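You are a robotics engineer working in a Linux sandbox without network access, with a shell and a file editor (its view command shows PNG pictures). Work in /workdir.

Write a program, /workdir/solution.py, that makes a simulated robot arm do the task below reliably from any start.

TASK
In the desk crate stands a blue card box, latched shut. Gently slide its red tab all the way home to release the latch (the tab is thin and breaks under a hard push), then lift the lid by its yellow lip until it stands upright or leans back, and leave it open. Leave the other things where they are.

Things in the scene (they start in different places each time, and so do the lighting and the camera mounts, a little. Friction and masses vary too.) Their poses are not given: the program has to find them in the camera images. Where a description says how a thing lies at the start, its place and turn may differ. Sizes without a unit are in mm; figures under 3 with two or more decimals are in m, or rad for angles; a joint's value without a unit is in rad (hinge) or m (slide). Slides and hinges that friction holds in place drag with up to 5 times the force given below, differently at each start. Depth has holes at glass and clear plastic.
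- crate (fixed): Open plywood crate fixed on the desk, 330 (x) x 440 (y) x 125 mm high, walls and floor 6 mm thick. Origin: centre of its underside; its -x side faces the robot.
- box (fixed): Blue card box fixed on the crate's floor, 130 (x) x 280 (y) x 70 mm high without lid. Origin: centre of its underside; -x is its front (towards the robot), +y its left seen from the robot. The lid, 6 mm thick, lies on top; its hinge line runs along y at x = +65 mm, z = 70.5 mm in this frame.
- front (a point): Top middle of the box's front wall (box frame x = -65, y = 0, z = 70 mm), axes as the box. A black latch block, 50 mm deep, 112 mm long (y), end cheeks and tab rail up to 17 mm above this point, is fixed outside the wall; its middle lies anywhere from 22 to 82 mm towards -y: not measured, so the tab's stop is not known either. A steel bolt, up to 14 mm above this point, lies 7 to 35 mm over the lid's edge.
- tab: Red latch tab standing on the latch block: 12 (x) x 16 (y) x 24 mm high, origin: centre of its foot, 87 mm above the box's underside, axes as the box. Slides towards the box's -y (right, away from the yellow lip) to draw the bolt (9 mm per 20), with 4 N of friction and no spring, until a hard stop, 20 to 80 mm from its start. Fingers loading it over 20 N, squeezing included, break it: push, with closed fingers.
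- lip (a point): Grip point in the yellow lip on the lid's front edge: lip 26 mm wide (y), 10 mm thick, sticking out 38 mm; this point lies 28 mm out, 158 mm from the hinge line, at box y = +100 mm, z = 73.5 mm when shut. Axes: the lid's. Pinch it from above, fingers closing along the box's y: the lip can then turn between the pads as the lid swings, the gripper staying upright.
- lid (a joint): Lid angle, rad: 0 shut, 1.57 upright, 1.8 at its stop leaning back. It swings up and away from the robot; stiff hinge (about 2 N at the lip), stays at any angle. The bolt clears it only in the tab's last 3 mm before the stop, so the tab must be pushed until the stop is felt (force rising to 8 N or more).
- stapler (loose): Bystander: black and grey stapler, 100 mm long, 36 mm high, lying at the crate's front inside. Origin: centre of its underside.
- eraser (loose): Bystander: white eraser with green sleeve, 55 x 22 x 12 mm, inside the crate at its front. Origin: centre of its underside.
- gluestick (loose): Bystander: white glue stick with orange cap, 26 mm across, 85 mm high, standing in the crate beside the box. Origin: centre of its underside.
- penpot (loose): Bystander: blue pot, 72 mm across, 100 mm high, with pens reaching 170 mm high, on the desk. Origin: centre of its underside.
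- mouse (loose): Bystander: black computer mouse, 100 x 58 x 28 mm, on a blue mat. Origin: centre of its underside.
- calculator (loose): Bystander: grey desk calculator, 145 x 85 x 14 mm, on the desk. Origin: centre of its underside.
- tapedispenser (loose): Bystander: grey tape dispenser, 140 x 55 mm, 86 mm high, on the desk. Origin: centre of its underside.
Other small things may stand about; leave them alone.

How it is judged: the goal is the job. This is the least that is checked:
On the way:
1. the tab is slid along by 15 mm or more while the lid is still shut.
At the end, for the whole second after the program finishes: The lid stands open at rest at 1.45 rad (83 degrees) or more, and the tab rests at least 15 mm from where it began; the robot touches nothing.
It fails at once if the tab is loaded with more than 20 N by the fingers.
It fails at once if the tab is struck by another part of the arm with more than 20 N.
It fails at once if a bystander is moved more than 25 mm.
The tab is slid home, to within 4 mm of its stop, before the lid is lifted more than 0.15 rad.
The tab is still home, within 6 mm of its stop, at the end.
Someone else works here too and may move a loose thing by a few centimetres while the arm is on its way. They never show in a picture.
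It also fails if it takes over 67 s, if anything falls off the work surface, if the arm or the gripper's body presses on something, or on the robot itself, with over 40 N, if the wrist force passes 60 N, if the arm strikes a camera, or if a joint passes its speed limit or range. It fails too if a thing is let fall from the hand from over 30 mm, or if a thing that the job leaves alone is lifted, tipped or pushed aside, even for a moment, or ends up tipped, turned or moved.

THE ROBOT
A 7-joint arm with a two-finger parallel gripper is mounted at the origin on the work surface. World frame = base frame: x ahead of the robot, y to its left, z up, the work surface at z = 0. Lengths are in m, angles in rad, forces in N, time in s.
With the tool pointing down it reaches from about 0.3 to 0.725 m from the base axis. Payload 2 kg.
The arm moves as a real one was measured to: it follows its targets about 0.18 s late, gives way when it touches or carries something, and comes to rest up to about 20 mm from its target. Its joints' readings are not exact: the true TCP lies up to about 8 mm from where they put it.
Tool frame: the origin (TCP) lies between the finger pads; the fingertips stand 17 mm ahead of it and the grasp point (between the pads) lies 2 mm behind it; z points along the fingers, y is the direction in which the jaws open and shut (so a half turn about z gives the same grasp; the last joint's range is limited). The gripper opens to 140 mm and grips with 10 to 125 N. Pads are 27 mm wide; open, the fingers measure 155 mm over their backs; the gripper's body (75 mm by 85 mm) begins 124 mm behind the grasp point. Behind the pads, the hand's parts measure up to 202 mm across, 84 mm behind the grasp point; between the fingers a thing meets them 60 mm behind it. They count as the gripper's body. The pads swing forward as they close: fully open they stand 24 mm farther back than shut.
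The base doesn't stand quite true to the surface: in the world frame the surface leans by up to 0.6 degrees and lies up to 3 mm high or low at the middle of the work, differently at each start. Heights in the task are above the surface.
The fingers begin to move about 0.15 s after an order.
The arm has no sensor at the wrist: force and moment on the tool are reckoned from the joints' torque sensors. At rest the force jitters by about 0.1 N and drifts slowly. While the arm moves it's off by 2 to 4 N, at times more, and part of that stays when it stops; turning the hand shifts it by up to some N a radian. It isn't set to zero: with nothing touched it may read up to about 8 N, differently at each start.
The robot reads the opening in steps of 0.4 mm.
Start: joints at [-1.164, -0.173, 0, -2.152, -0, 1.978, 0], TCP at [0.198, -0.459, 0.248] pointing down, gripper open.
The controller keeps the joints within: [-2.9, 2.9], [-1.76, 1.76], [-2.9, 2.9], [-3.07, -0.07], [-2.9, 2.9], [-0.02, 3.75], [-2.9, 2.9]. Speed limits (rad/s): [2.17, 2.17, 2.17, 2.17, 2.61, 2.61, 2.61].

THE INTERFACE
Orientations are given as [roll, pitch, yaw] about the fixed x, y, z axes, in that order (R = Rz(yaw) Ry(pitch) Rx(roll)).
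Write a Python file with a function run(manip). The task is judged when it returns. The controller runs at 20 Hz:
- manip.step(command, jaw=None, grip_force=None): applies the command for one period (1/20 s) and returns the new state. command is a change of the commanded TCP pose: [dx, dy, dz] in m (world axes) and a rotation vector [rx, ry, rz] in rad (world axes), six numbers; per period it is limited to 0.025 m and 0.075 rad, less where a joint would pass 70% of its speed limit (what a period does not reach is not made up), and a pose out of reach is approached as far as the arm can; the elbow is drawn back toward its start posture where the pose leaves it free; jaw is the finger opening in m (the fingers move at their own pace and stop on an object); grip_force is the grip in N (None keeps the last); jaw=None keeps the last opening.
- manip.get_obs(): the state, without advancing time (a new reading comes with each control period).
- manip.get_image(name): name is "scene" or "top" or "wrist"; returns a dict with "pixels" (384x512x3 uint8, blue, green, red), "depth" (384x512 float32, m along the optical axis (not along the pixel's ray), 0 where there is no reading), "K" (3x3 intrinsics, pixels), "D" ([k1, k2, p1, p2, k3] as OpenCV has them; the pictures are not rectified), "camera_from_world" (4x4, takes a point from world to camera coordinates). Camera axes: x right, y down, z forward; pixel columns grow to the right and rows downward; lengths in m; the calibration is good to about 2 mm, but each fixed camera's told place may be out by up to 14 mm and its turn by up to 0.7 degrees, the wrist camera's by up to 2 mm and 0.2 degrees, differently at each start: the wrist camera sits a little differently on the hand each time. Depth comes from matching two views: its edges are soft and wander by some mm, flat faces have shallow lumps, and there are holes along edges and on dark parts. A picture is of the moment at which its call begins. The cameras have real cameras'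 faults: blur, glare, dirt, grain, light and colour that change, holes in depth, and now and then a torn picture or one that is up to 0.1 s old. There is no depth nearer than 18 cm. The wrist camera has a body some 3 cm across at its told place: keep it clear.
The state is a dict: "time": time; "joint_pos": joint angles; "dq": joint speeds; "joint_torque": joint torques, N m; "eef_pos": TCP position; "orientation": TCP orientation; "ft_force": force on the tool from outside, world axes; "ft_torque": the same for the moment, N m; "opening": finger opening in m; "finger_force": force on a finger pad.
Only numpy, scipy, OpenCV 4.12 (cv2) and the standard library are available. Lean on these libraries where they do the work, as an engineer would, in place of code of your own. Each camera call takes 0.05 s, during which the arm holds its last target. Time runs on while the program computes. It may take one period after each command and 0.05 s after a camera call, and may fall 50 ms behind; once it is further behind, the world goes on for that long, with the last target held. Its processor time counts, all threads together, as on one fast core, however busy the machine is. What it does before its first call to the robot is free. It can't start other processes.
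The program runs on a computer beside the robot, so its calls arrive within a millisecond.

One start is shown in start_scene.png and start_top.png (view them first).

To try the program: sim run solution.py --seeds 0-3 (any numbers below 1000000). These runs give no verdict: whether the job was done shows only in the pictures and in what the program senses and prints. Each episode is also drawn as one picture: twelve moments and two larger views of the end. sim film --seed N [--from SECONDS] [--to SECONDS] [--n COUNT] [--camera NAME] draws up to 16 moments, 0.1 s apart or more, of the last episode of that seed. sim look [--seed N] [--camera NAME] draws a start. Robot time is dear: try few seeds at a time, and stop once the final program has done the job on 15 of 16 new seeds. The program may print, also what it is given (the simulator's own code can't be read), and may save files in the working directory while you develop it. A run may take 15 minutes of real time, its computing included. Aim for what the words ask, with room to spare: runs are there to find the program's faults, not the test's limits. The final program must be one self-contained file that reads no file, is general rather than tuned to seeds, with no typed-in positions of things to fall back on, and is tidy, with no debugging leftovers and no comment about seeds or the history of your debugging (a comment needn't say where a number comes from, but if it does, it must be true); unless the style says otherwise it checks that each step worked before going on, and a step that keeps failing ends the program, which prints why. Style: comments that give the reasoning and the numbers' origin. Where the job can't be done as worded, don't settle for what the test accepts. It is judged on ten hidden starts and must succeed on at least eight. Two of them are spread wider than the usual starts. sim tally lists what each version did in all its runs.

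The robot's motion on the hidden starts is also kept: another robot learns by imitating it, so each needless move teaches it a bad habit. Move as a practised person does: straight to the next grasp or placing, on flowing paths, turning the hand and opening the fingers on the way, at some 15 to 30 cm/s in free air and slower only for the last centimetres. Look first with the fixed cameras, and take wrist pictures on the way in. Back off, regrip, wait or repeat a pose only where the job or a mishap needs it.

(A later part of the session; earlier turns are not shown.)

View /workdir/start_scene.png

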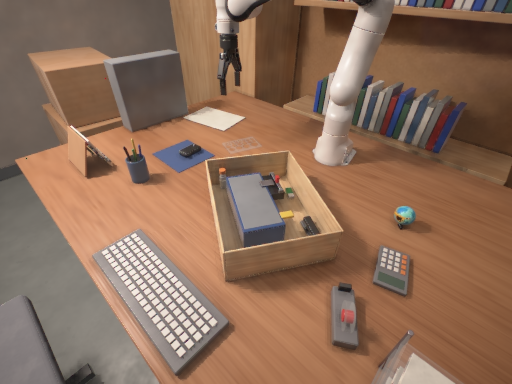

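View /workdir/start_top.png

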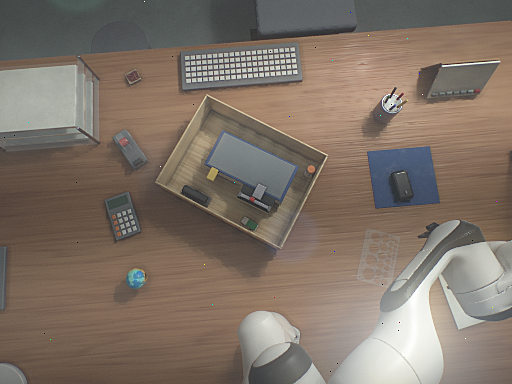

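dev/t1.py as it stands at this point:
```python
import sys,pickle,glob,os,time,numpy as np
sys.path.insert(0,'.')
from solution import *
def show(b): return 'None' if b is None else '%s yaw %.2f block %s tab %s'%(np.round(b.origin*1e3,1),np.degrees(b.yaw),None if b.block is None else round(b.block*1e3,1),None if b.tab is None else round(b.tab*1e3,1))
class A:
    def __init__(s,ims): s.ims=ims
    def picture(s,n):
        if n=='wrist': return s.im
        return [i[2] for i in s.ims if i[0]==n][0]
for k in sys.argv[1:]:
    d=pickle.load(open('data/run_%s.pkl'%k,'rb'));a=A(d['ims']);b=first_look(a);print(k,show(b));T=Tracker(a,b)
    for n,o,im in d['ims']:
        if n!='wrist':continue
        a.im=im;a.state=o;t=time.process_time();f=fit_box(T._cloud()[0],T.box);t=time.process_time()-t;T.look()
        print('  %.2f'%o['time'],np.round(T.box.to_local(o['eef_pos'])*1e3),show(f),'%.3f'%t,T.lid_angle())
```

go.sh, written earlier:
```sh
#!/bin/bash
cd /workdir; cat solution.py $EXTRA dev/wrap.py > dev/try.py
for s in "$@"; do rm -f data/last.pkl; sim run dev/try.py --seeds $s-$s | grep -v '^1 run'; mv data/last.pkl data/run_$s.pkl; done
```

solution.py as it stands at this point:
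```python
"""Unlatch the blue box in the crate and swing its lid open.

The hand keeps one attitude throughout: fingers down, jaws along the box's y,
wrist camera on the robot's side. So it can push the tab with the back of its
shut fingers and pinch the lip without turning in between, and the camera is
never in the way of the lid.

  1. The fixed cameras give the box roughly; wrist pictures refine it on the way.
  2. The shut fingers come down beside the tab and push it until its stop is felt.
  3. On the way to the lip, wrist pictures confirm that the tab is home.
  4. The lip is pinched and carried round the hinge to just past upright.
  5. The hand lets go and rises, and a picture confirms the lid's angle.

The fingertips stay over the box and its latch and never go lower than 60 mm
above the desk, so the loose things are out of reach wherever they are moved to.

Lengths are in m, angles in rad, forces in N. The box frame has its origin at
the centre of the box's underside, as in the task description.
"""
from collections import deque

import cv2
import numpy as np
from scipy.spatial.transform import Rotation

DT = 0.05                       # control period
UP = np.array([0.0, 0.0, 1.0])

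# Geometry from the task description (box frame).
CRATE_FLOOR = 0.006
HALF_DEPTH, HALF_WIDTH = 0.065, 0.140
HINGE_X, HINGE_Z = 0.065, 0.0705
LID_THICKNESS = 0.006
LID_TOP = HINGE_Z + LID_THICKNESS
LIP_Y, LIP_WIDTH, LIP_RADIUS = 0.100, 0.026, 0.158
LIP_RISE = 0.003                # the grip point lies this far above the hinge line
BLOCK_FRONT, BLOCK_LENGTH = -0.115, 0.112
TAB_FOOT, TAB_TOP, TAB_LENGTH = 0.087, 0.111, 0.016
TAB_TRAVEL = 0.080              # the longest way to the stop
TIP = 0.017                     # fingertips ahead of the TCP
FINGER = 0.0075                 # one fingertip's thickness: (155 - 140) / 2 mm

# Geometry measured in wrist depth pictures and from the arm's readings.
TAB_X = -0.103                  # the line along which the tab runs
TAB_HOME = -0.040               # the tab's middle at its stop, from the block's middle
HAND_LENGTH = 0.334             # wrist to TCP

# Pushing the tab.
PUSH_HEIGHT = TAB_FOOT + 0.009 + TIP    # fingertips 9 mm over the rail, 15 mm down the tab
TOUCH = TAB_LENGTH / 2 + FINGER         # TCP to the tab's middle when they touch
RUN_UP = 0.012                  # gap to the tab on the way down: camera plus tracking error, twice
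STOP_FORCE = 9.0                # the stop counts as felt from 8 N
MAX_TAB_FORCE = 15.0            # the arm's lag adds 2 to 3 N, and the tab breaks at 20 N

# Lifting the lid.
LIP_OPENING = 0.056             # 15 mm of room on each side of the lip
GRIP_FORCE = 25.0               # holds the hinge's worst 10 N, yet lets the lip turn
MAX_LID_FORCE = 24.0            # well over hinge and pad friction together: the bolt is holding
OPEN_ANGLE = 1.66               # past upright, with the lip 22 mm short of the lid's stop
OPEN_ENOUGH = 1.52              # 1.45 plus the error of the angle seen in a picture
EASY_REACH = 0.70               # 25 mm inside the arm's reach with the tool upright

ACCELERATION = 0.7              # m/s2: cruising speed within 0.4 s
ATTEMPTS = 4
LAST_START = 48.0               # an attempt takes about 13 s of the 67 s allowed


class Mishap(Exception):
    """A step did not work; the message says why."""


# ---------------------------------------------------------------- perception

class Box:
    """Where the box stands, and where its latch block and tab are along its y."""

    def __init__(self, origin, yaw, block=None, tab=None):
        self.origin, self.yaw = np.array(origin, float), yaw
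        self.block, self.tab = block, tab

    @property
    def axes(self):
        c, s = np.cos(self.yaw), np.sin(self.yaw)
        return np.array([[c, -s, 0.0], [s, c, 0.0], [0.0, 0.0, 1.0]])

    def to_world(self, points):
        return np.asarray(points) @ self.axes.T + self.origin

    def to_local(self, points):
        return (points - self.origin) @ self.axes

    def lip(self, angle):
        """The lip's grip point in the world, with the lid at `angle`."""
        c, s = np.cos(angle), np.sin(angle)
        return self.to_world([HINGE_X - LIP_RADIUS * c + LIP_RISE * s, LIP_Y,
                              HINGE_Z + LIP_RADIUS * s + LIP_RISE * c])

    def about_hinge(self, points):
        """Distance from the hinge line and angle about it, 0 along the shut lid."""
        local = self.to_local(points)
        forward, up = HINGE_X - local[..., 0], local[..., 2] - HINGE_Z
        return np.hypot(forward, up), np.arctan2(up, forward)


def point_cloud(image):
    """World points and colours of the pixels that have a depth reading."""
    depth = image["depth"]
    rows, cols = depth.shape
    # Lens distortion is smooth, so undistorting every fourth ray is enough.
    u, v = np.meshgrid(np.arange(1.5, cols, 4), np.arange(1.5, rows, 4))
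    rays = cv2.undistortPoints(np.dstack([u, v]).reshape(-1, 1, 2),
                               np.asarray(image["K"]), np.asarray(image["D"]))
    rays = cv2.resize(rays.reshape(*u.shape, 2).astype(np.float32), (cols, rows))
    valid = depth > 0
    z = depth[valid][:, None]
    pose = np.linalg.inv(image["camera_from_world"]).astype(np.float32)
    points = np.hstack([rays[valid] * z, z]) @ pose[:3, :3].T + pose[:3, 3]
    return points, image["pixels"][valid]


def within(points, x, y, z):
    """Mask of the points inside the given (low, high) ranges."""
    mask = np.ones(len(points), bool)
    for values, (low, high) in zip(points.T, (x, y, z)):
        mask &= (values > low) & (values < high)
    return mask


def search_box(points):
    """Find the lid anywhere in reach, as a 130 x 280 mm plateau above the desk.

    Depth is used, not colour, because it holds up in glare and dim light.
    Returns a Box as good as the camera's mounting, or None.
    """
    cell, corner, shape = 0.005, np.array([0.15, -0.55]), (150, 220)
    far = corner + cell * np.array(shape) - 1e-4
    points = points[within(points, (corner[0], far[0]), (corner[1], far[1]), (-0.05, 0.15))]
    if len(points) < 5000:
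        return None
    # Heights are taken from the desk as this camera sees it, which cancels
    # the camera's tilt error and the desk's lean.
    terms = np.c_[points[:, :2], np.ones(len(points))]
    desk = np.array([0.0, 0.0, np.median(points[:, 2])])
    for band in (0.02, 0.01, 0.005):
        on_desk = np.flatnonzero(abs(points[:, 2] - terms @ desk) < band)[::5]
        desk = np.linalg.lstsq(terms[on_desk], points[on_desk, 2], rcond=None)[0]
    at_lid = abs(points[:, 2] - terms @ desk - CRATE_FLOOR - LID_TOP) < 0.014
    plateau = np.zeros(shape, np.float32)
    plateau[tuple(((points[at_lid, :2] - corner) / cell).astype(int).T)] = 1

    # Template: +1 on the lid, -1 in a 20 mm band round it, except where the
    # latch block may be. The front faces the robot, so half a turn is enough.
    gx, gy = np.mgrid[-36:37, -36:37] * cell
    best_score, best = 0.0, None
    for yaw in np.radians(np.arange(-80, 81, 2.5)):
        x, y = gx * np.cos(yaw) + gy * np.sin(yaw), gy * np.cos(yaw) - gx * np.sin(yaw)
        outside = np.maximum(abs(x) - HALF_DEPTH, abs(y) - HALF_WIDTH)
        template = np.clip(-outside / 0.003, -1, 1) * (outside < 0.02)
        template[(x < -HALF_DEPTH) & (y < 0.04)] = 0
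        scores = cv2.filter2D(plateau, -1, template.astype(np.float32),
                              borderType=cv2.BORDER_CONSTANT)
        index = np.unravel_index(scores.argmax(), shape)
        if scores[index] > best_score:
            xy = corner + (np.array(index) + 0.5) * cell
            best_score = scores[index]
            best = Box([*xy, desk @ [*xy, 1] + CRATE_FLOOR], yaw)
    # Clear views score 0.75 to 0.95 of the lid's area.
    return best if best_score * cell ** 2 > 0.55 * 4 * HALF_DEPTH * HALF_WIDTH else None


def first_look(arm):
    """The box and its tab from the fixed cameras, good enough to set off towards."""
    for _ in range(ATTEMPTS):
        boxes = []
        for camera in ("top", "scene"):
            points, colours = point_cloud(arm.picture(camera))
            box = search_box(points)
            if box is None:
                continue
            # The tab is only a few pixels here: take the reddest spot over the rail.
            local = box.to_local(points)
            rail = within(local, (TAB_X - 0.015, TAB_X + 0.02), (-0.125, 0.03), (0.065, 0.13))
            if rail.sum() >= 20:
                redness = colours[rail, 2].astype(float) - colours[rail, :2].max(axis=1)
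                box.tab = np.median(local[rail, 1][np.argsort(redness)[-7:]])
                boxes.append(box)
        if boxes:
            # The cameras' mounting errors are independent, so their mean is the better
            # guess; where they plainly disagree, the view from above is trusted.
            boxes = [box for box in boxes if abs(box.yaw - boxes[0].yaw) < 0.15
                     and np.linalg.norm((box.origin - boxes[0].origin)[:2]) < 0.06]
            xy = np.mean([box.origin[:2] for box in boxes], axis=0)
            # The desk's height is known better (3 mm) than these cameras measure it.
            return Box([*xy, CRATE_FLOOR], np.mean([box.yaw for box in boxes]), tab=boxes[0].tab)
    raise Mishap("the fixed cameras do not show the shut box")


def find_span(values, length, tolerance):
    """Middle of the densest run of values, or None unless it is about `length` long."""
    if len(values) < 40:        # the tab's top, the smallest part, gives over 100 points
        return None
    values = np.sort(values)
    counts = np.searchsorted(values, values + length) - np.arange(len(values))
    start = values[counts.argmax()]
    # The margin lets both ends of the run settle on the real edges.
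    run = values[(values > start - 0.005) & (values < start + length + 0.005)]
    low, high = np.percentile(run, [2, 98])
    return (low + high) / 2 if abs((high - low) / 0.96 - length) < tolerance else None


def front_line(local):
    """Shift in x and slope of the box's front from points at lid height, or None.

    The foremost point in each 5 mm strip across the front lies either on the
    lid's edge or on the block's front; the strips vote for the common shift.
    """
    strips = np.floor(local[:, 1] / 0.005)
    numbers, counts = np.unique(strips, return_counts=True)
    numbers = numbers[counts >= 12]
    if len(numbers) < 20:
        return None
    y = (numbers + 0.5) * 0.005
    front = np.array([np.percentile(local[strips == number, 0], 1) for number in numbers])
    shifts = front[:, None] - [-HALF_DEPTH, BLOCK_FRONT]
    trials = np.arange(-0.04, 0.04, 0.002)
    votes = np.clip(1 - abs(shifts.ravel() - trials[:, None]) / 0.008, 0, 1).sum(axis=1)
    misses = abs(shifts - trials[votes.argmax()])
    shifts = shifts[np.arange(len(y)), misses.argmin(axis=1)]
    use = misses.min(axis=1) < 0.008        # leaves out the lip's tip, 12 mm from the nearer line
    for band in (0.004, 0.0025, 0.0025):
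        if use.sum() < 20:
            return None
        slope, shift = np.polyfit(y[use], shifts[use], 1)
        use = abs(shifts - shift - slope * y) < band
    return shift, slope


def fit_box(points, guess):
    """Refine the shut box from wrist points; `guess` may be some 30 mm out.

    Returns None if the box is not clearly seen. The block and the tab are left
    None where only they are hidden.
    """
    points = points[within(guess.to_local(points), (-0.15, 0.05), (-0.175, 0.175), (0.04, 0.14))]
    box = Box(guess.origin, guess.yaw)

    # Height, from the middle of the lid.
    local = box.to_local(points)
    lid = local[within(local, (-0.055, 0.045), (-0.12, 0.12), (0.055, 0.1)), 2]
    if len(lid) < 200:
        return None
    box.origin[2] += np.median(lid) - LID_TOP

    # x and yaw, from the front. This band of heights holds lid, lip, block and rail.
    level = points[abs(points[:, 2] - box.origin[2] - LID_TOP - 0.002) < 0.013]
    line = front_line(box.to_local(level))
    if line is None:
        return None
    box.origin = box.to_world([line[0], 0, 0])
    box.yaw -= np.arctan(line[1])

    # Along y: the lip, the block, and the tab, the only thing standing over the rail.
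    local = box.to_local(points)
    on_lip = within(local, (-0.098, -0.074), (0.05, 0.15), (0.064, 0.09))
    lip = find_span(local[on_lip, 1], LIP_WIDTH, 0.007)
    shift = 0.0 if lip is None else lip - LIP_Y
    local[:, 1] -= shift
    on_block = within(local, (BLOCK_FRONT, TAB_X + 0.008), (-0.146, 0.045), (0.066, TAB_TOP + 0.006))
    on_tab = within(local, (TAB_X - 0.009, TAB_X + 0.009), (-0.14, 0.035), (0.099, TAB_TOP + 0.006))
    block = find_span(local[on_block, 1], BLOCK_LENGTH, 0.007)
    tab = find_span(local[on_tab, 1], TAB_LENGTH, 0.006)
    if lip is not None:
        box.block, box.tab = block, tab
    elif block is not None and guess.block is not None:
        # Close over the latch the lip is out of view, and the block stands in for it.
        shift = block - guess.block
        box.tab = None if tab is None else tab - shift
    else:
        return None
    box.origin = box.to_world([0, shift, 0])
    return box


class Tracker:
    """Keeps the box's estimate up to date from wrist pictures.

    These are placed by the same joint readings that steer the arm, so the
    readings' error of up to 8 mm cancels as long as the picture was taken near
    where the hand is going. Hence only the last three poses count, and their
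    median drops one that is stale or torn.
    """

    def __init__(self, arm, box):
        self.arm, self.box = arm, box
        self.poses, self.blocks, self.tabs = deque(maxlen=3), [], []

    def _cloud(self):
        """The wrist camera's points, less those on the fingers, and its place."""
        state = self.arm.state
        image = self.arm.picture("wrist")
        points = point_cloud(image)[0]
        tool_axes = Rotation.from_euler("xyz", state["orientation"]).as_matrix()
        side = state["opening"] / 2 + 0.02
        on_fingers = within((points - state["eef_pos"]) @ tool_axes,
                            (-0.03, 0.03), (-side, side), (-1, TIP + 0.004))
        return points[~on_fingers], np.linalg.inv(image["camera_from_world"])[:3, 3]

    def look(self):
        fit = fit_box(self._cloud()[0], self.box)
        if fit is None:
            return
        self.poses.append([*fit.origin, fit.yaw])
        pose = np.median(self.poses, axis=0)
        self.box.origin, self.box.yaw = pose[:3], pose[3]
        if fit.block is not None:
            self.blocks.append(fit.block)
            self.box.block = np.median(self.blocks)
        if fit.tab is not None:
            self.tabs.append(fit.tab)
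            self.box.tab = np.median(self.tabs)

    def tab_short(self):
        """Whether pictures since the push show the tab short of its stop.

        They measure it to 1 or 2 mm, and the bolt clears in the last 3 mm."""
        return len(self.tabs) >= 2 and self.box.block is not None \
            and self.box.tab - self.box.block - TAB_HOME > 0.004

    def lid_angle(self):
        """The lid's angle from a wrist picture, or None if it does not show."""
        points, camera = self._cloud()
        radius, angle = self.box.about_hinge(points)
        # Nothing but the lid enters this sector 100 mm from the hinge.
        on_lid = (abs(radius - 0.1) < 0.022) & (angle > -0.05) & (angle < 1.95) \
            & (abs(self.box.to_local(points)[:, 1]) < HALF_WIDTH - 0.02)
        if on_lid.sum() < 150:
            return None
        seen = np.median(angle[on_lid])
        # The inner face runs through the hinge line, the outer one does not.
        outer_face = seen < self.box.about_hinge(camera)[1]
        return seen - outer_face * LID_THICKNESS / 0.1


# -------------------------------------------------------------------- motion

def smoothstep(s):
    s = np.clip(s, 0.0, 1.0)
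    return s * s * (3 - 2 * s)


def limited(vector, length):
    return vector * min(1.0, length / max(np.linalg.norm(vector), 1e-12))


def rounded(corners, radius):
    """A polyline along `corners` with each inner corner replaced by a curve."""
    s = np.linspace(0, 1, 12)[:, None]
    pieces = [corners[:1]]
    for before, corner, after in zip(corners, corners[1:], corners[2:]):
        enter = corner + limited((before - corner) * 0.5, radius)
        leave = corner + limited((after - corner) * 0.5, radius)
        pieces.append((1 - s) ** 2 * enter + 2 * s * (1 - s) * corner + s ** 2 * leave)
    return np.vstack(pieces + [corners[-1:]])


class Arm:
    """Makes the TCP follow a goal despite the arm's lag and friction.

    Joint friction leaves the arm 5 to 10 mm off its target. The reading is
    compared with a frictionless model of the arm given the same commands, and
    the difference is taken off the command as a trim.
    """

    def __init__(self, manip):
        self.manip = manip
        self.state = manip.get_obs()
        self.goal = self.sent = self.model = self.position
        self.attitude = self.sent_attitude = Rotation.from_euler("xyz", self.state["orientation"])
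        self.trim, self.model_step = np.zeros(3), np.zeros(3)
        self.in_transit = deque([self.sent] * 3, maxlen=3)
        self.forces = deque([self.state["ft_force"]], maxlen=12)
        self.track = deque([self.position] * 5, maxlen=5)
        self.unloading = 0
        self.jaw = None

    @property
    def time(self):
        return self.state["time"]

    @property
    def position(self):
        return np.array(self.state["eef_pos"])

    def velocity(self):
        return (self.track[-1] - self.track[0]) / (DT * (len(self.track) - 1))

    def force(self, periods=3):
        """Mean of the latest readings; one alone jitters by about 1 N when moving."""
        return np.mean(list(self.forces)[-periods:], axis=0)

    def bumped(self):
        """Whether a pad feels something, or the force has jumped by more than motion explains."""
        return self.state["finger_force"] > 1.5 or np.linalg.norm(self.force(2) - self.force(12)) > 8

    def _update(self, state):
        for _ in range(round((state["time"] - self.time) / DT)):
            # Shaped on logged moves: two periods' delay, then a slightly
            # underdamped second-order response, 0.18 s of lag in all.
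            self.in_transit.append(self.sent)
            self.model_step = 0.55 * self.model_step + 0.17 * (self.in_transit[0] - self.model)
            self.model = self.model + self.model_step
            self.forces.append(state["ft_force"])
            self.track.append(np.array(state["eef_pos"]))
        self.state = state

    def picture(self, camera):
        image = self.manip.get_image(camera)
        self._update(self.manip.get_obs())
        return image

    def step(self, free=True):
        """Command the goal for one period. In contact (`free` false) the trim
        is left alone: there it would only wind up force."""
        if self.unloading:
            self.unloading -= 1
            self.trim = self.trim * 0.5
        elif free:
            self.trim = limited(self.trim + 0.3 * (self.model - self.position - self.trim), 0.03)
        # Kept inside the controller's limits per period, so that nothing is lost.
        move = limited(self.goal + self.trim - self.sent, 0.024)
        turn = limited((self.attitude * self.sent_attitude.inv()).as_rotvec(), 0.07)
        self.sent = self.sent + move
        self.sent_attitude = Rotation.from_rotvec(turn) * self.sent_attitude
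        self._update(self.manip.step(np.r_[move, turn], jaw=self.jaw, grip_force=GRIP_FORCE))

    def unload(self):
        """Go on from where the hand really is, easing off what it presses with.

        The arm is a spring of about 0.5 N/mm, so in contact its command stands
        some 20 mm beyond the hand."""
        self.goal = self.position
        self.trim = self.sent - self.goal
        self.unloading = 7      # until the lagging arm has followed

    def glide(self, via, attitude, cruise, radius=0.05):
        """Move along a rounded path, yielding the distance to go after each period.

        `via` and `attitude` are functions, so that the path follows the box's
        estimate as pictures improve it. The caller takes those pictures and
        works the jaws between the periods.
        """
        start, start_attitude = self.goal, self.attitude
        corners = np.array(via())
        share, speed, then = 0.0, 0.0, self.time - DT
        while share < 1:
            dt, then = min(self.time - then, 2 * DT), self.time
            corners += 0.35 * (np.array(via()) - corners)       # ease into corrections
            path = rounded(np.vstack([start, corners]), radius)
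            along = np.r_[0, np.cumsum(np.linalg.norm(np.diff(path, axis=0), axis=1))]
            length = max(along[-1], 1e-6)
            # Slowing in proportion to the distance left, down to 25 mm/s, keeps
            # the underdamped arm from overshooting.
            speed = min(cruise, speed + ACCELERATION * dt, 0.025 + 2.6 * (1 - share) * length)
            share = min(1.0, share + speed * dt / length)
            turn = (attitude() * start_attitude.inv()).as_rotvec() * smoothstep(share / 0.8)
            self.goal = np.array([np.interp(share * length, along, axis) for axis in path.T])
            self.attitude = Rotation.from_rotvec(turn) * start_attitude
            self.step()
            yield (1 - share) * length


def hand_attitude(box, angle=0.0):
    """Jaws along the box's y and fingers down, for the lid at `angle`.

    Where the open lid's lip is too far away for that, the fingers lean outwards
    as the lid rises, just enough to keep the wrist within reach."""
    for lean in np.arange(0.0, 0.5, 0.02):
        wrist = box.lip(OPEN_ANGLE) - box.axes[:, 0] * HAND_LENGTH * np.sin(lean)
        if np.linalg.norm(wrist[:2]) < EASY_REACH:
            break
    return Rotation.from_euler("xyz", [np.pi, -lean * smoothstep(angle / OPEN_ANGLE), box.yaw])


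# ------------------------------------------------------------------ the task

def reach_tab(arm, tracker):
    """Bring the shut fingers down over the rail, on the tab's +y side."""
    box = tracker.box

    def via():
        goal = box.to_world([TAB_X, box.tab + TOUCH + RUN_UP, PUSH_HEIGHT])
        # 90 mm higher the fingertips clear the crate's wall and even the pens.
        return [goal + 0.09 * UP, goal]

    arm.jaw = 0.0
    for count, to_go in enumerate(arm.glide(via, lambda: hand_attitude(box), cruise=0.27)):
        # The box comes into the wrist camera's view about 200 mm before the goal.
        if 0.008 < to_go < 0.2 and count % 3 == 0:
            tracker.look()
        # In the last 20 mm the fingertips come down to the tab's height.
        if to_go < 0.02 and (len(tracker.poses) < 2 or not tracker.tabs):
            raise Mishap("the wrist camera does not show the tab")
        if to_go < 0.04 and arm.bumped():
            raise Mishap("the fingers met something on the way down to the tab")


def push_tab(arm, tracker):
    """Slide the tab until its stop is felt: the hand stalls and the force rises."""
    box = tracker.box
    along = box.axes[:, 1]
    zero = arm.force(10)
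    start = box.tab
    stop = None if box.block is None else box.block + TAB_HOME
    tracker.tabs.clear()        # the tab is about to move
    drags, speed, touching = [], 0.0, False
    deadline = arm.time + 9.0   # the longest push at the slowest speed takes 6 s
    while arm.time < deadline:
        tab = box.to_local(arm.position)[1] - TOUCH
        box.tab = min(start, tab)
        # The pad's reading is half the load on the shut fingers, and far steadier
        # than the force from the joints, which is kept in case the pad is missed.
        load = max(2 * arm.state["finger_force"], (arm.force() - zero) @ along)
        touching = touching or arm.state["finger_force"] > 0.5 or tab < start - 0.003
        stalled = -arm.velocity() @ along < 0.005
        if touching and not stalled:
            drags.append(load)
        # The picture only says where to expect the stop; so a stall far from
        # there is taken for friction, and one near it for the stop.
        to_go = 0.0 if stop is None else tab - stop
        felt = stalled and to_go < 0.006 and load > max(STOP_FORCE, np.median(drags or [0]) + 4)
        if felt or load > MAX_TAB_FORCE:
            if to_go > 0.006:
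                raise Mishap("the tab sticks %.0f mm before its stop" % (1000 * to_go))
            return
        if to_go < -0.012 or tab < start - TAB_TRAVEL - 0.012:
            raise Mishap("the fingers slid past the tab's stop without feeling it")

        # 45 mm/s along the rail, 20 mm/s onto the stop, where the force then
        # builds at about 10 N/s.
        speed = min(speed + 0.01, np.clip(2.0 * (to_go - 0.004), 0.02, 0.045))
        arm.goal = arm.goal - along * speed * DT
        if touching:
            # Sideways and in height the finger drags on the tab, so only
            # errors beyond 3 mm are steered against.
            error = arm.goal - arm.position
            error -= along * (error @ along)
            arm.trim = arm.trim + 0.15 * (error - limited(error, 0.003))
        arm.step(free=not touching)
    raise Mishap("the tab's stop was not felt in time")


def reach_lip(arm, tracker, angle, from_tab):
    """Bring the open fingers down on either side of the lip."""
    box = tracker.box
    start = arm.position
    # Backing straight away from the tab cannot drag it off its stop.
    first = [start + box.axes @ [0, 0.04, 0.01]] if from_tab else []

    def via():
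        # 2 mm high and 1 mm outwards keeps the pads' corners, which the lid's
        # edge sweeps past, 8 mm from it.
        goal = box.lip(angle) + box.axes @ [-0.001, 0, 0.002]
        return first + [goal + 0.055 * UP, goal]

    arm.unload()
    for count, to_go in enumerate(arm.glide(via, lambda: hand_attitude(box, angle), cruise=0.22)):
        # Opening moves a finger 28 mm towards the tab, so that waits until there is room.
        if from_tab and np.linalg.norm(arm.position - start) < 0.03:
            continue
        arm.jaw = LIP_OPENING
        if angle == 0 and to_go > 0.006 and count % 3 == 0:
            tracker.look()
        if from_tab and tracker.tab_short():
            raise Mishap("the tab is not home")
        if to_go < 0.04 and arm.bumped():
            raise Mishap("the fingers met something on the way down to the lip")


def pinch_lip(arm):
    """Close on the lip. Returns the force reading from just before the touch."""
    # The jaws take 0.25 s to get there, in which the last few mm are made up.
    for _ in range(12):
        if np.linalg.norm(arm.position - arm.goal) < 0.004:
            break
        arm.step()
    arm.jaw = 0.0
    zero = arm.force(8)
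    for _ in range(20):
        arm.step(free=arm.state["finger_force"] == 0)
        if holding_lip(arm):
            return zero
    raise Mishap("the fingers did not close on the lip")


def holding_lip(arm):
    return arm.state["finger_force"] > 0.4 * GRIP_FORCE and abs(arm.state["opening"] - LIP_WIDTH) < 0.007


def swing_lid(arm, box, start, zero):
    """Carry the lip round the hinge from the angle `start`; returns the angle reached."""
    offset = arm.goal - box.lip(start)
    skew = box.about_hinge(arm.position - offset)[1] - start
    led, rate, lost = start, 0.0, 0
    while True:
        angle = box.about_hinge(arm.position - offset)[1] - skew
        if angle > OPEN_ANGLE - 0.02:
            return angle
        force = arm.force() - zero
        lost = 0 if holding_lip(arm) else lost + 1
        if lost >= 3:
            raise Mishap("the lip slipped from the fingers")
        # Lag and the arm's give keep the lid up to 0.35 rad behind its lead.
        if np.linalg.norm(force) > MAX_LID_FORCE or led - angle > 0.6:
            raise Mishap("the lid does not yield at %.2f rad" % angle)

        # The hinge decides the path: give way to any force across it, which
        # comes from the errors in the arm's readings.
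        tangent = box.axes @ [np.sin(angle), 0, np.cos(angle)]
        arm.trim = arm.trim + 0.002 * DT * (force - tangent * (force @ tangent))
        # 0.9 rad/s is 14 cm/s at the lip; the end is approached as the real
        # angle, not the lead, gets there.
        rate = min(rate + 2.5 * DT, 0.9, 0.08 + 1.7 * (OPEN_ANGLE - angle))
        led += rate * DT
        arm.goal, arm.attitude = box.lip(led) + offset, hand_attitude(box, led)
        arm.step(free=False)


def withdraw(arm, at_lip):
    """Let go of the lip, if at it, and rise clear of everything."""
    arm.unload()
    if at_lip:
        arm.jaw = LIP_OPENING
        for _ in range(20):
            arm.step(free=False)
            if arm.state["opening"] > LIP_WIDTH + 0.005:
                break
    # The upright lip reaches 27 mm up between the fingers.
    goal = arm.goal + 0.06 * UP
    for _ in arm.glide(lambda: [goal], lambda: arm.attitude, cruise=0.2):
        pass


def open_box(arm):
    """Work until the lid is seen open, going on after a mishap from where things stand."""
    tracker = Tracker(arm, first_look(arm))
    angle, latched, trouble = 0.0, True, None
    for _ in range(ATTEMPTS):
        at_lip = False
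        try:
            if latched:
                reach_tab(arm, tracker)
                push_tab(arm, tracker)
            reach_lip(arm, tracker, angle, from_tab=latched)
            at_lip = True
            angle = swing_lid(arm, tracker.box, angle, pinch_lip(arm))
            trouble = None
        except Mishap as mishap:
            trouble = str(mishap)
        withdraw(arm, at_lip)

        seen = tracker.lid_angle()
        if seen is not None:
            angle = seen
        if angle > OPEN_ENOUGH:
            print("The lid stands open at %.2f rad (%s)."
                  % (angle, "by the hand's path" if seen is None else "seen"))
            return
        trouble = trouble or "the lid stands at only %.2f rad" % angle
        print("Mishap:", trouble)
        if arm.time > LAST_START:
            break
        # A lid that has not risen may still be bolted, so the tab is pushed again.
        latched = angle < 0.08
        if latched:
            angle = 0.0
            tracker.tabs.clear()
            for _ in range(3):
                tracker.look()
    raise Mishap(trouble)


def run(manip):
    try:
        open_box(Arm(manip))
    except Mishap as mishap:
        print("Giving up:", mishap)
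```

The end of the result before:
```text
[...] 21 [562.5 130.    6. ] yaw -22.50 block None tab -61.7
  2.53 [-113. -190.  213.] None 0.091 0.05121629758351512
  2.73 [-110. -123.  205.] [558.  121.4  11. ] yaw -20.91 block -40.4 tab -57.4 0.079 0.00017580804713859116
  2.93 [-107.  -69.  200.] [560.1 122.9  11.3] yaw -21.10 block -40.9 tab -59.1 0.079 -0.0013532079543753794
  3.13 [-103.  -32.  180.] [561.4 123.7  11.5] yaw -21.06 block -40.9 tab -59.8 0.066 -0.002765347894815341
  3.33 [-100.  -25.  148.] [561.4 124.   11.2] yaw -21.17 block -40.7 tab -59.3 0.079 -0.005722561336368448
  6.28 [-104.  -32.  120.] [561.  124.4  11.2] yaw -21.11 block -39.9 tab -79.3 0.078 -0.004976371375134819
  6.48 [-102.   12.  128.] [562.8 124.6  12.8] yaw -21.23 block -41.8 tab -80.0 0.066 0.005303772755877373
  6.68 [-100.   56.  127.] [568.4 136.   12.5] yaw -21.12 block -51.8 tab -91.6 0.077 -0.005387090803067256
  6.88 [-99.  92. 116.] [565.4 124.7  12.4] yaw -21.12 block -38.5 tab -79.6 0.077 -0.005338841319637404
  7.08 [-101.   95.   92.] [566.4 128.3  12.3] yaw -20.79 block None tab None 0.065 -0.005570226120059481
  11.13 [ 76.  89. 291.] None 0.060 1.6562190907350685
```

```bash
cd /workdir; cat > dev/v4.py <<'E'
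import pickle,sys,numpy as np,cv2
sys.path.insert(0,'.')
from solution import *
d=pickle.load(open('data/run_%s.pkl'%sys.argv[1],'rb'));b=Box(*d['log'][-1]['box']);cols=[]
W=[(o,im) for n,o,im in d['ims'] if n=='wrist']
for o,im in W[-6:-1]:
    P,C=point_cloud(im);Q=b.to_local(P);m=within(Q,(-.12,-.05),(.05,.15),(.064,.09))
    I=np.zeros((280,400,3),'u1')
    for q,c in zip(Q[m],C[m]): cv2.circle(I,(int((q[1]-.05)*4000),int((q[0]+.12)*4000)),2,c.tolist(),-1)
    for y in (.087,.113): cv2.line(I,(int((y-.05)*4000),0),(int((y-.05)*4000),40),(255,255,255))
    D=cv2.applyColorMap(np.clip((im['depth']-.18)*1200,0,255).astype('u1'),cv2.COLORMAP_TURBO);D[im['depth']==0]=0
    cols.append(cv2.vconcat([cv2.resize(im['pixels'],(400,300)),cv2.resize(D,(400,300)),I]))
cv2.imwrite('/tmp/z.png',cv2.hconcat(cols))
E
python3 dev/v4.py 21
```

View /tmp/z.png

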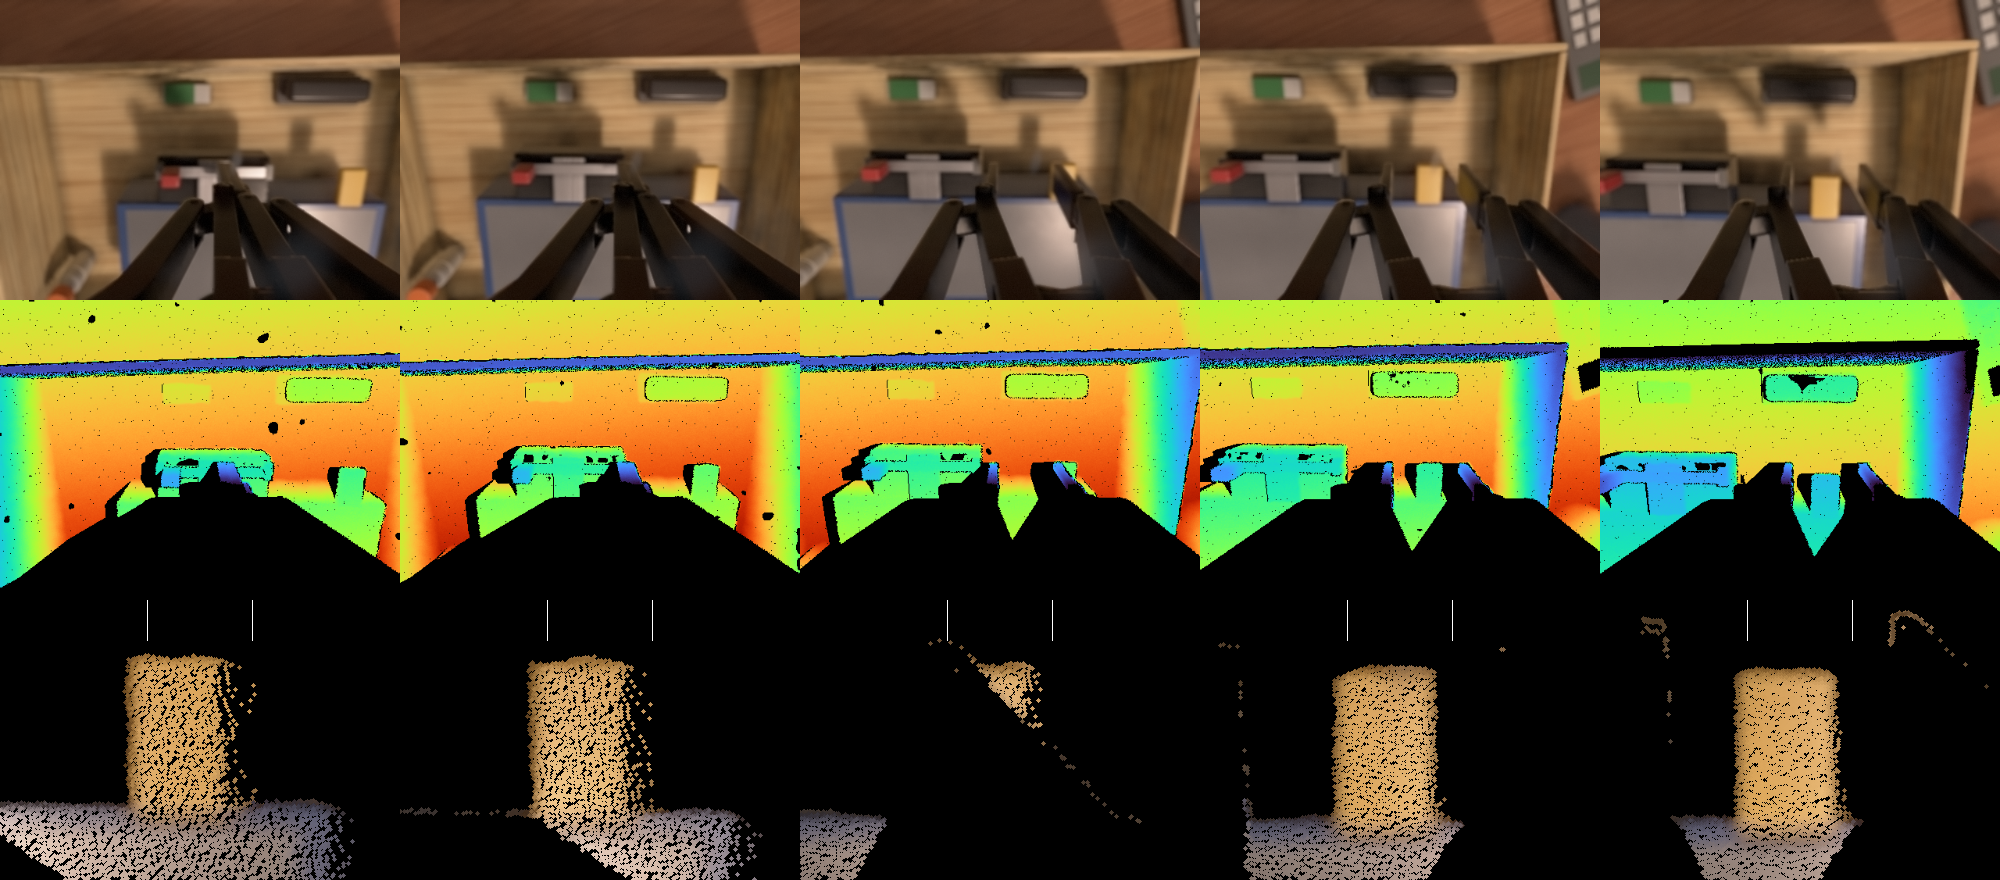

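```bash
cd /workdir; python3 - <<'E'
s=open('solution.py').read()
def rep(a,b):
    global s
    assert s.count(a)==1,a
    s=s.replace(a,b)
rep('''def find_span(values, length, tolerance):
    """Middle of the densest run of values, or None unless it is about `length` long."""
    if len(values) < 40:        # the tab's top, the smallest part, gives over 100 points
        return None
''','''def find_span(values, length, area):
    """Middle of the densest run of values, if it fits a face of this length and area."""
    # A wrist pixel covers at most 1.5 mm2 of the box on the way in. With less than
    # half of the points due, the face is partly hidden and its edges are false.
    if len(values) < 0.5 * area / 1.5e-6:
        return None
''')
rep("- length) < tolerance else None","- length) < 0.006 else None")
rep("LIP_WIDTH, 0.007)\n    shift","LIP_WIDTH, LIP_WIDTH * 0.024)\n    shift")
rep("BLOCK_LENGTH, 0.007)","BLOCK_LENGTH, BLOCK_LENGTH * 0.012)")
rep("TAB_LENGTH, 0.006)","TAB_LENGTH, TAB_LENGTH * 0.012)")
rep('''        side = state["opening"] / 2 + 0.02
        on_fingers = within((points - state["eef_pos"]) @ tool_axes,
                            (-0.03, 0.03), (-side, side), (-1, TIP + 0.004))
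''','''        tool = (points - state["eef_pos"]) @ tool_axes
        tool[:, 1] = abs(tool[:, 1]) - state["opening"] / 2       # outwards from either pad
        on_fingers = within(tool, (-0.03, 0.03), (-0.008, 0.02), (-1, TIP + 0.004))
''')
rep("TAB_FOOT + 0.009 + TIP    # fingertips 9 mm over the rail, 15 mm down the tab","TAB_FOOT + 0.011 + TIP    # fingertips 11 mm over the rail, 13 mm down the tab")
rep('''        self.goal = self.position
        self.trim''','''        self.goal = self.position + 0.12 * self.velocity()      # where it will come to rest
        self.trim''')
open('solution.py','w').write(s)
E
export OMP_NUM_THREADS=1 OPENBLAS_NUM_THREADS=1; python3 dev/t1.py 21 | tail -7
cat > dev/sum.py <<'E'
import pickle,sys,numpy as np
sys.path.insert(0,'.')
from solution import *
np.set_printoptions(precision=1,suppress=True,linewidth=200)
for k in sys.argv[1:]:
    L=pickle.load(open('data/run_%s.pkl'%k,'rb'))['log'];ph=lambda n:[l for l in L if l['ph']==n]
    loc=lambda l:Box(*l['box']).to_local(l['eef_pos'])*1e3
    p=ph('push_tab');s=ph('swing_lid');print(k,'box',p[0]['box'][0]*1e3,'%.0f'%np.degrees(p[0]['box'][1]),'block %.0f tab %.0f'%(p[0]['box'][2]*1e3,p[0]['box'][3]*1e3),'T',[round(ph(n)[-1]['time'],1) for n in ('reach_tab','push_tab','pinch_lip','swing_lid','withdraw')])
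    P=np.array([loc(l) for l in p]);c=[i for i,l in enumerate(p) if l['finger_force']>.5][0];tab=p[0]['box'][3]*1e3
    gap=min(loc(l)[1]-tab-15.5 for l in ph('reach_tab') if loc(l)[2]<131)
    print('   gap %.1f touch err %.1f stop err %.1f x %.0f..%.0f z %.1f..%.1f drag %.1f peak %.1f'%(gap,P[c,1]-15.5-tab,P[-1,1]-15.5-p[0]['box'][2]*1e3+40,P[:,0].min(),P[:,0].max(),P[:,2].min(),P[:,2].max(),2*np.median([l['finger_force'] for l in p[c:]]),2*max(l['finger_force'] for l in p+ph('reach_lip'))),'tab after %.1f'%((s[0]['box'][3]-s[0]['box'][2])*1e3))
    z=np.mean([l['ft_force'] for l in ph('pinch_lip')[:-2]],axis=0);F=[np.linalg.norm(l['ft_force']-z) for l in s]
    b=Box(*s[0]['box']);ra=np.array([b.about_hinge(l['eef_pos']) for l in s]);lead=max(b.about_hinge(l['goal'])[1]-r[1] for l,r in zip(s,ra))
    print('   grip',loc(s[1]),'end',loc(s[-1]),'r %.1f..%.1f'%(ra[:,0].min()*1e3,ra[:,0].max()*1e3),'F med %.1f max %.1f lead %.2f'%(np.median(F),max(F),lead),'pad min %.0f'%min(l['finger_force'] for l in s))
E
dev/go.sh 9 11 6 20; python3 dev/sum.py 21 9 11 6 20; python3 dev/t1.py 9 11 6 20
```

```text
  3.33 [-100.  -25.  148.] [561.4 124.   11.2] yaw -21.17 block -40.7 tab -59.3 0.020 -0.005722561336368448
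  6.28 [-104.  -32.  120.] [561.  124.4  11.2] yaw -21.11 block -39.9 tab -79.3 0.020 -0.004976371375134819
  6.48 [-102.   12.  128.] [562.8 124.6  12.8] yaw -21.23 block None tab -80.0 0.019 0.005303772755877373
  6.68 [-100.   56.  127.] [564.4 125.7  12.5] yaw -21.12 block None tab -80.5 0.019 -0.005387090803067256
  6.88 [-98.  92. 116.] [565.4 124.7  12.4] yaw -21.12 block -38.5 tab -79.6 0.020 -0.0053606199836223195
  7.08 [-101.   99.   92.] [565.4 125.   12.3] yaw -21.12 block -38.2 tab None 0.018 -0.005569274474265723
  11.13 [ 76.  93. 291.] None 0.017 1.6539975932604216
seed 9: ran (13.53 s, 0.28 s of it while the program computed)
  peaks (forces smoothed over 0.04 s; joint_speed as a share of its limit): {'wrist_N': 10.55, 'joint_speed': 0.28}
  printed:
    The lid stands open at 1.66 rad (seen).
seed 9 drawn, picture: /workdir/pics/film_12_9.png
seed 11: ran (12.62 s, 0.27 s of it while the program computed)
  peaks (forces smoothed over 0.04 s; joint_speed as a share of its limit): {'wrist_N': 10.87, 'joint_speed': 0.29}
  printed:
    The lid stands open at 1.66 rad (seen).
seed 11 drawn, picture: /workdir/pics/film_13_11.png
seed 6: ran (13.37 s, 0.28 s of it while the program computed)
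  peaks (forces smoothed over 0.04 s; joint_speed as a share of its limit): {'wrist_N': 9.69, 'joint_speed': 0.27}
  printed:
    The lid stands open at 1.66 rad (seen).
seed 6 drawn, picture: /workdir/pics/film_14_6.png
seed 20: ran (14.72 s, 0.32 s of it while the program computed)
  peaks (forces smoothed over 0.04 s; joint_speed as a share of its limit): {'wrist_N': 10.4, 'joint_speed': 0.33}
  printed:
    Mishap: the wrist camera does not show the tab
    The lid stands open at 1.67 rad (seen).
seed 20 drawn, picture: /workdir/pics/film_15_20.png
21 box [561.4 123.7  11.3] -21 block -41 tab -59 T [3.7, 5.8, 7.6, 10.1, 11.1]
   gap 15.9 touch err -1.5 stop err 0.1 x -103..-101 z 108.6..114.5 drag 4.1 peak 9.6 tab after -39.0
   grip [-93.1  96.6  75.5] end [ 78.1  90.4 231.3] r 157.5..161.4 F med 8.8 max 11.7 lead 0.35 pad min 26
9 box [562.3 -97.3  10.6] 6 block -55 tab -15 T [3.0, 6.3, 8.7, 11.1, 12.2]
   gap 13.1 touch err -1.7 stop err -0.8 x -107..-101 z 112.5..115.0 drag 4.3 peak 9.6 tab after -39.6
   grip [-90.4 100.2  74.8] end [ 80.7  94.1 229.3] r 155.2..159.5 F med 7.7 max 9.9 lead 0.34 pad min 27
11 box [549.6  46.8   7.1] -27 block -44 tab -43 T [3.5, 5.9, 7.7, 10.2, 11.3]
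   gap 17.8 touch err -1.5 stop err -0.9 x -103..-101 z 110.7..115.9 drag 4.1 peak 9.4 tab after -39.3
   grip [-93.1  99.6  74.7] end [ 79.5  91.6 231.6] r 157.6..161.8 F med 10.0 max 12.8 lead 0.37 pad min 26
6 box [537.4  46.7  12.4] -12 block -74 tab -34 T [3.4, 6.6, 8.6, 11.0, 12.0]
   gap 15.6 touch err -0.7 stop err -0.6 x -104..-101 z 112.7..116.7 drag 4.2 peak 9.3 tab after -38.7
   grip [-92.5  99.5  73.8] end [ 76.   92.3 228.4] r 156.2..158.3 F med 7.2 max 9.5 lead 0.33 pad min 26
20 box [ 615.4 -119.    11.2] 17 block -54 tab -31 T [4.6, 7.5, 9.9, 12.3, 13.3]
   gap 17.1 touch err -0.2 stop err 1.0 x -106..-104 z 111.1..118.5 drag 4.3 peak 9.6 tab after -38.5
   grip [-91.9 100.2  75.3] end [ 80.1  95.9 231.4] r 156.9..161.6 F med 6.1 max 8.0 lead 0.31 pad min 27
9 [565. -90.   6.] yaw 5.00 block None tab -13.3
  1.78 [-206.  -93.  219.] [557.  -96.2   5.6] yaw 6.77 block None tab -11.7 0.018 0.003321213739037626
  1.98 [-174.  -56.  214.] None 0.014 0.005312881465685759
  2.18 [-144.  -21.  207.] None 0.013 0.0032259836778140427
  2.38 [-114.   10.  187.] [562.3 -98.2  10.6] yaw 6.12 block -56.3 tab -16.2 0.016 0.015306697960850768
  2.58 [-102.   21.  152.] [562.6 -97.3  11.1] yaw 6.49 block -54.6 tab -14.5 0.017 5.59982416094007e-05
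  6.83 [-97. -49. 114.] [560.2 -97.7   6.9] yaw 6.26 block -55.2 tab -94.3 0.018 -0.03695952048195389
  7.03 [-92.  -4. 123.] [562.1 -96.8   8.5] yaw 6.38 block -54.9 tab -94.1 0.018 -0.006424352231281905
  7.23 [-92.  42. 130.] [563.6 -95.6  10. ] yaw 6.34 block -54.6 tab -94.5 0.017 0.010478833459749953
  7.43 [-100.   84.  126.] [564.9 -95.6  11. ] yaw 6.42 block -52.5 tab -93.6 0.017 0.0029273964224881682
  7.63 [-109.  102.  109.] [565.8 -94.6  11.4] yaw 6.31 block -51.9 tab None 0.017 -0.0003076614279231421
  12.18 [ 93.  93. 288.] None 0.017 1.6615975334735646
11 [537.5  52.5   6. ] yaw -27.50 block None tab -46.3
  2.22 [-103. -195.  215.] None 0.021 0.0023329983846056834
  2.42 [-106. -148.  213.] None 0.021 0.003669986694173996
  2.62 [-116.  -95.  210.] [547.9  46.8   6.8] yaw -26.92 block -44.5 tab -43.3 0.020 -0.0012884235159875343
  2.82 [-115.  -37.  199.] [549.6  46.6   7.1] yaw -26.93 block -43.7 tab -43.2 0.019 -0.0035128212332024775
  3.02 [-109.  -12.  165.] [550.3  47.5   7.1] yaw -26.86 block -43.7 tab -43.2 0.020 -0.006716099732411045
  6.37 [-104.  -37.  122.] [549.3  48.6   6.9] yaw -26.72 block -43.5 tab -83.2 0.021 -0.006287376562971576
  6.57 [-102.    7.  130.] [550.9  48.4   7.2] yaw -26.71 block -43.8 tab -82.7 0.020 -0.006590128627791798
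  6.77 [-99.  52. 130.] [552.9  49.8   7.2] yaw -26.61 block None tab -83.8 0.020 -0.004480183960783486
  6.97 [-98.  89. 120.] [553.4  48.5   7. ] yaw -26.64 block -41.5 tab -82.7 0.020 -0.004928081725733224
  7.17 [-101.   98.   96.] [553.8  48.8   6.8] yaw -26.53 block -40.7 tab None 0.020 -0.00638177572609009
  11.27 [ 89.  91. 291.] None 0.015 1.659420672920789
6 [535.  50.   6.] yaw -12.50 block None tab -34.8
  2.23 [-146. -159.  215.] None 0.017 0.04316880838419436
  2.42 [-136. -109.  207.] [534.   46.5  10.7] yaw -11.84 block None tab -33.7 0.016 -0.0005025488241934481
  2.62 [-120.  -60.  204.] [536.   46.6  11.4] yaw -11.94 block -74.8 tab -34.4 0.017 0.0005017761251957659
  2.83 [-107.  -11.  187.] [537.4  46.7  12.4] yaw -11.78 block -74.3 tab -34.4 0.016 0.003280079246212139
  3.02 [-101.    2.  153.] [538.   47.5  13.1] yaw -11.70 block -74.2 tab -34.6 0.017 -0.0009121398670512565
  7.08 [-106.  -66.  116.] [535.3  46.6  11.5] yaw -11.71 block -72.6 tab -112.0 0.016 -0.01070277069589163
  7.28 [-102.  -23.  127.] [537.   48.1  11.9] yaw -11.74 block -74.8 tab -113.2 0.017 -0.005474393047369755
  7.47 [-99.  21. 132.] [538.6  47.9  13.2] yaw -11.80 block -73.0 tab -112.6 0.016 0.007322884292746384
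  7.67 [-100.   66.  129.] [540.7  50.3  13.6] yaw -11.81 block None tab -115.6 0.016 0.0005276646152830994
  7.88 [-104.   95.  114.] [541.1  49.2  13.9] yaw -11.51 block None tab None 0.016 -0.0013951180631738003
  12.03 [ 88.  93. 287.] None 0.012 1.6569904697898803
20 [ 612.5 -117.5    6. ] yaw 16.25 block None tab -32.9
  1.77 [-237.  -67.  217.] None 0.013 0.022870616415575043
  1.97 [-193.  -42.  210.] None 0.013 None
  2.17 [-144.  -20.  207.] None 0.013 0.022344137423889743
  2.37 [-108.   -1.  178.] [ 615.1 -118.9   10.9] yaw 17.33 block -54.2 tab -31.4 0.017 -0.0065420840797758145
  3.37 [-89.  -4. 184.] [ 615.6 -119.1   11.8] yaw 17.38 block -54.4 tab -31.6 0.018 0.0022830933184292135
  3.42 [-90.  -4. 186.] [ 615.7 -119.7   11.8] yaw 17.29 block -53.6 tab -30.9 0.017 -0.001129479811383706
  3.47 [-90.  -3. 188.] [ 615.7 -119.2   11.8] yaw 17.22 block -54.4 tab -31.6 0.018 -0.001536753998810099
  3.52 [-90.  -3. 189.] [ 615.7 -118.9   11.9] yaw 17.28 block -54.5 tab -32.0 0.019 -0.0015912680683229652
  3.62 [-90.  -2. 189.] [ 615.6 -119.2   12.1] yaw 17.46 block -53.8 tab -31.5 0.018 0.00039023785092664326
  3.82 [-91.  -2. 189.] [ 615.8 -119.    12. ] yaw 17.26 block -54.6 tab -31.6 0.018 -0.0026489996044247524
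  4.02 [-99.  -5. 188.] [ 615.4 -119.2   11.2] yaw 17.39 block -53.9 tab -31.0 0.018 -0.012117832330684655
  4.22 [-109.   -0.  162.] [ 615.1 -118.1   10.5] yaw 17.44 block -55.1 tab -31.3 0.017 -0.012151422061789513
  8.02 [-99. -48. 115.] [ 613.4 -118.2    9.7] yaw 17.57 block -53.7 tab -92.9 0.018 -0.009398654031861312
  8.22 [-94.  -1. 124.] [ 615.2 -117.5   11.3] yaw 17.42 block -54.5 tab -92.5 0.018 0.0003299239772528856
  8.42 [-95.  47. 131.] [ 616.3 -114.6   13.8] yaw 17.50 block None tab -94.5 0.017 0.02144134405636057
  8.62 [-99.  86. 124.] [ 618.3 -115.7   15.4] yaw 17.39 block -51.9 tab -92.3 0.017 0.007158113379447287
  8.82 [-105.  102.  103.] [ 618.5 -114.2   15.8] yaw 17.63 block None tab None 0.017 -0.0020579273044797897
  13.32 [ 93.  95. 288.] [ 620.7 -121.5   -4.9] yaw 17.57 block None tab -50.6 0.016 1.667497269616619
```

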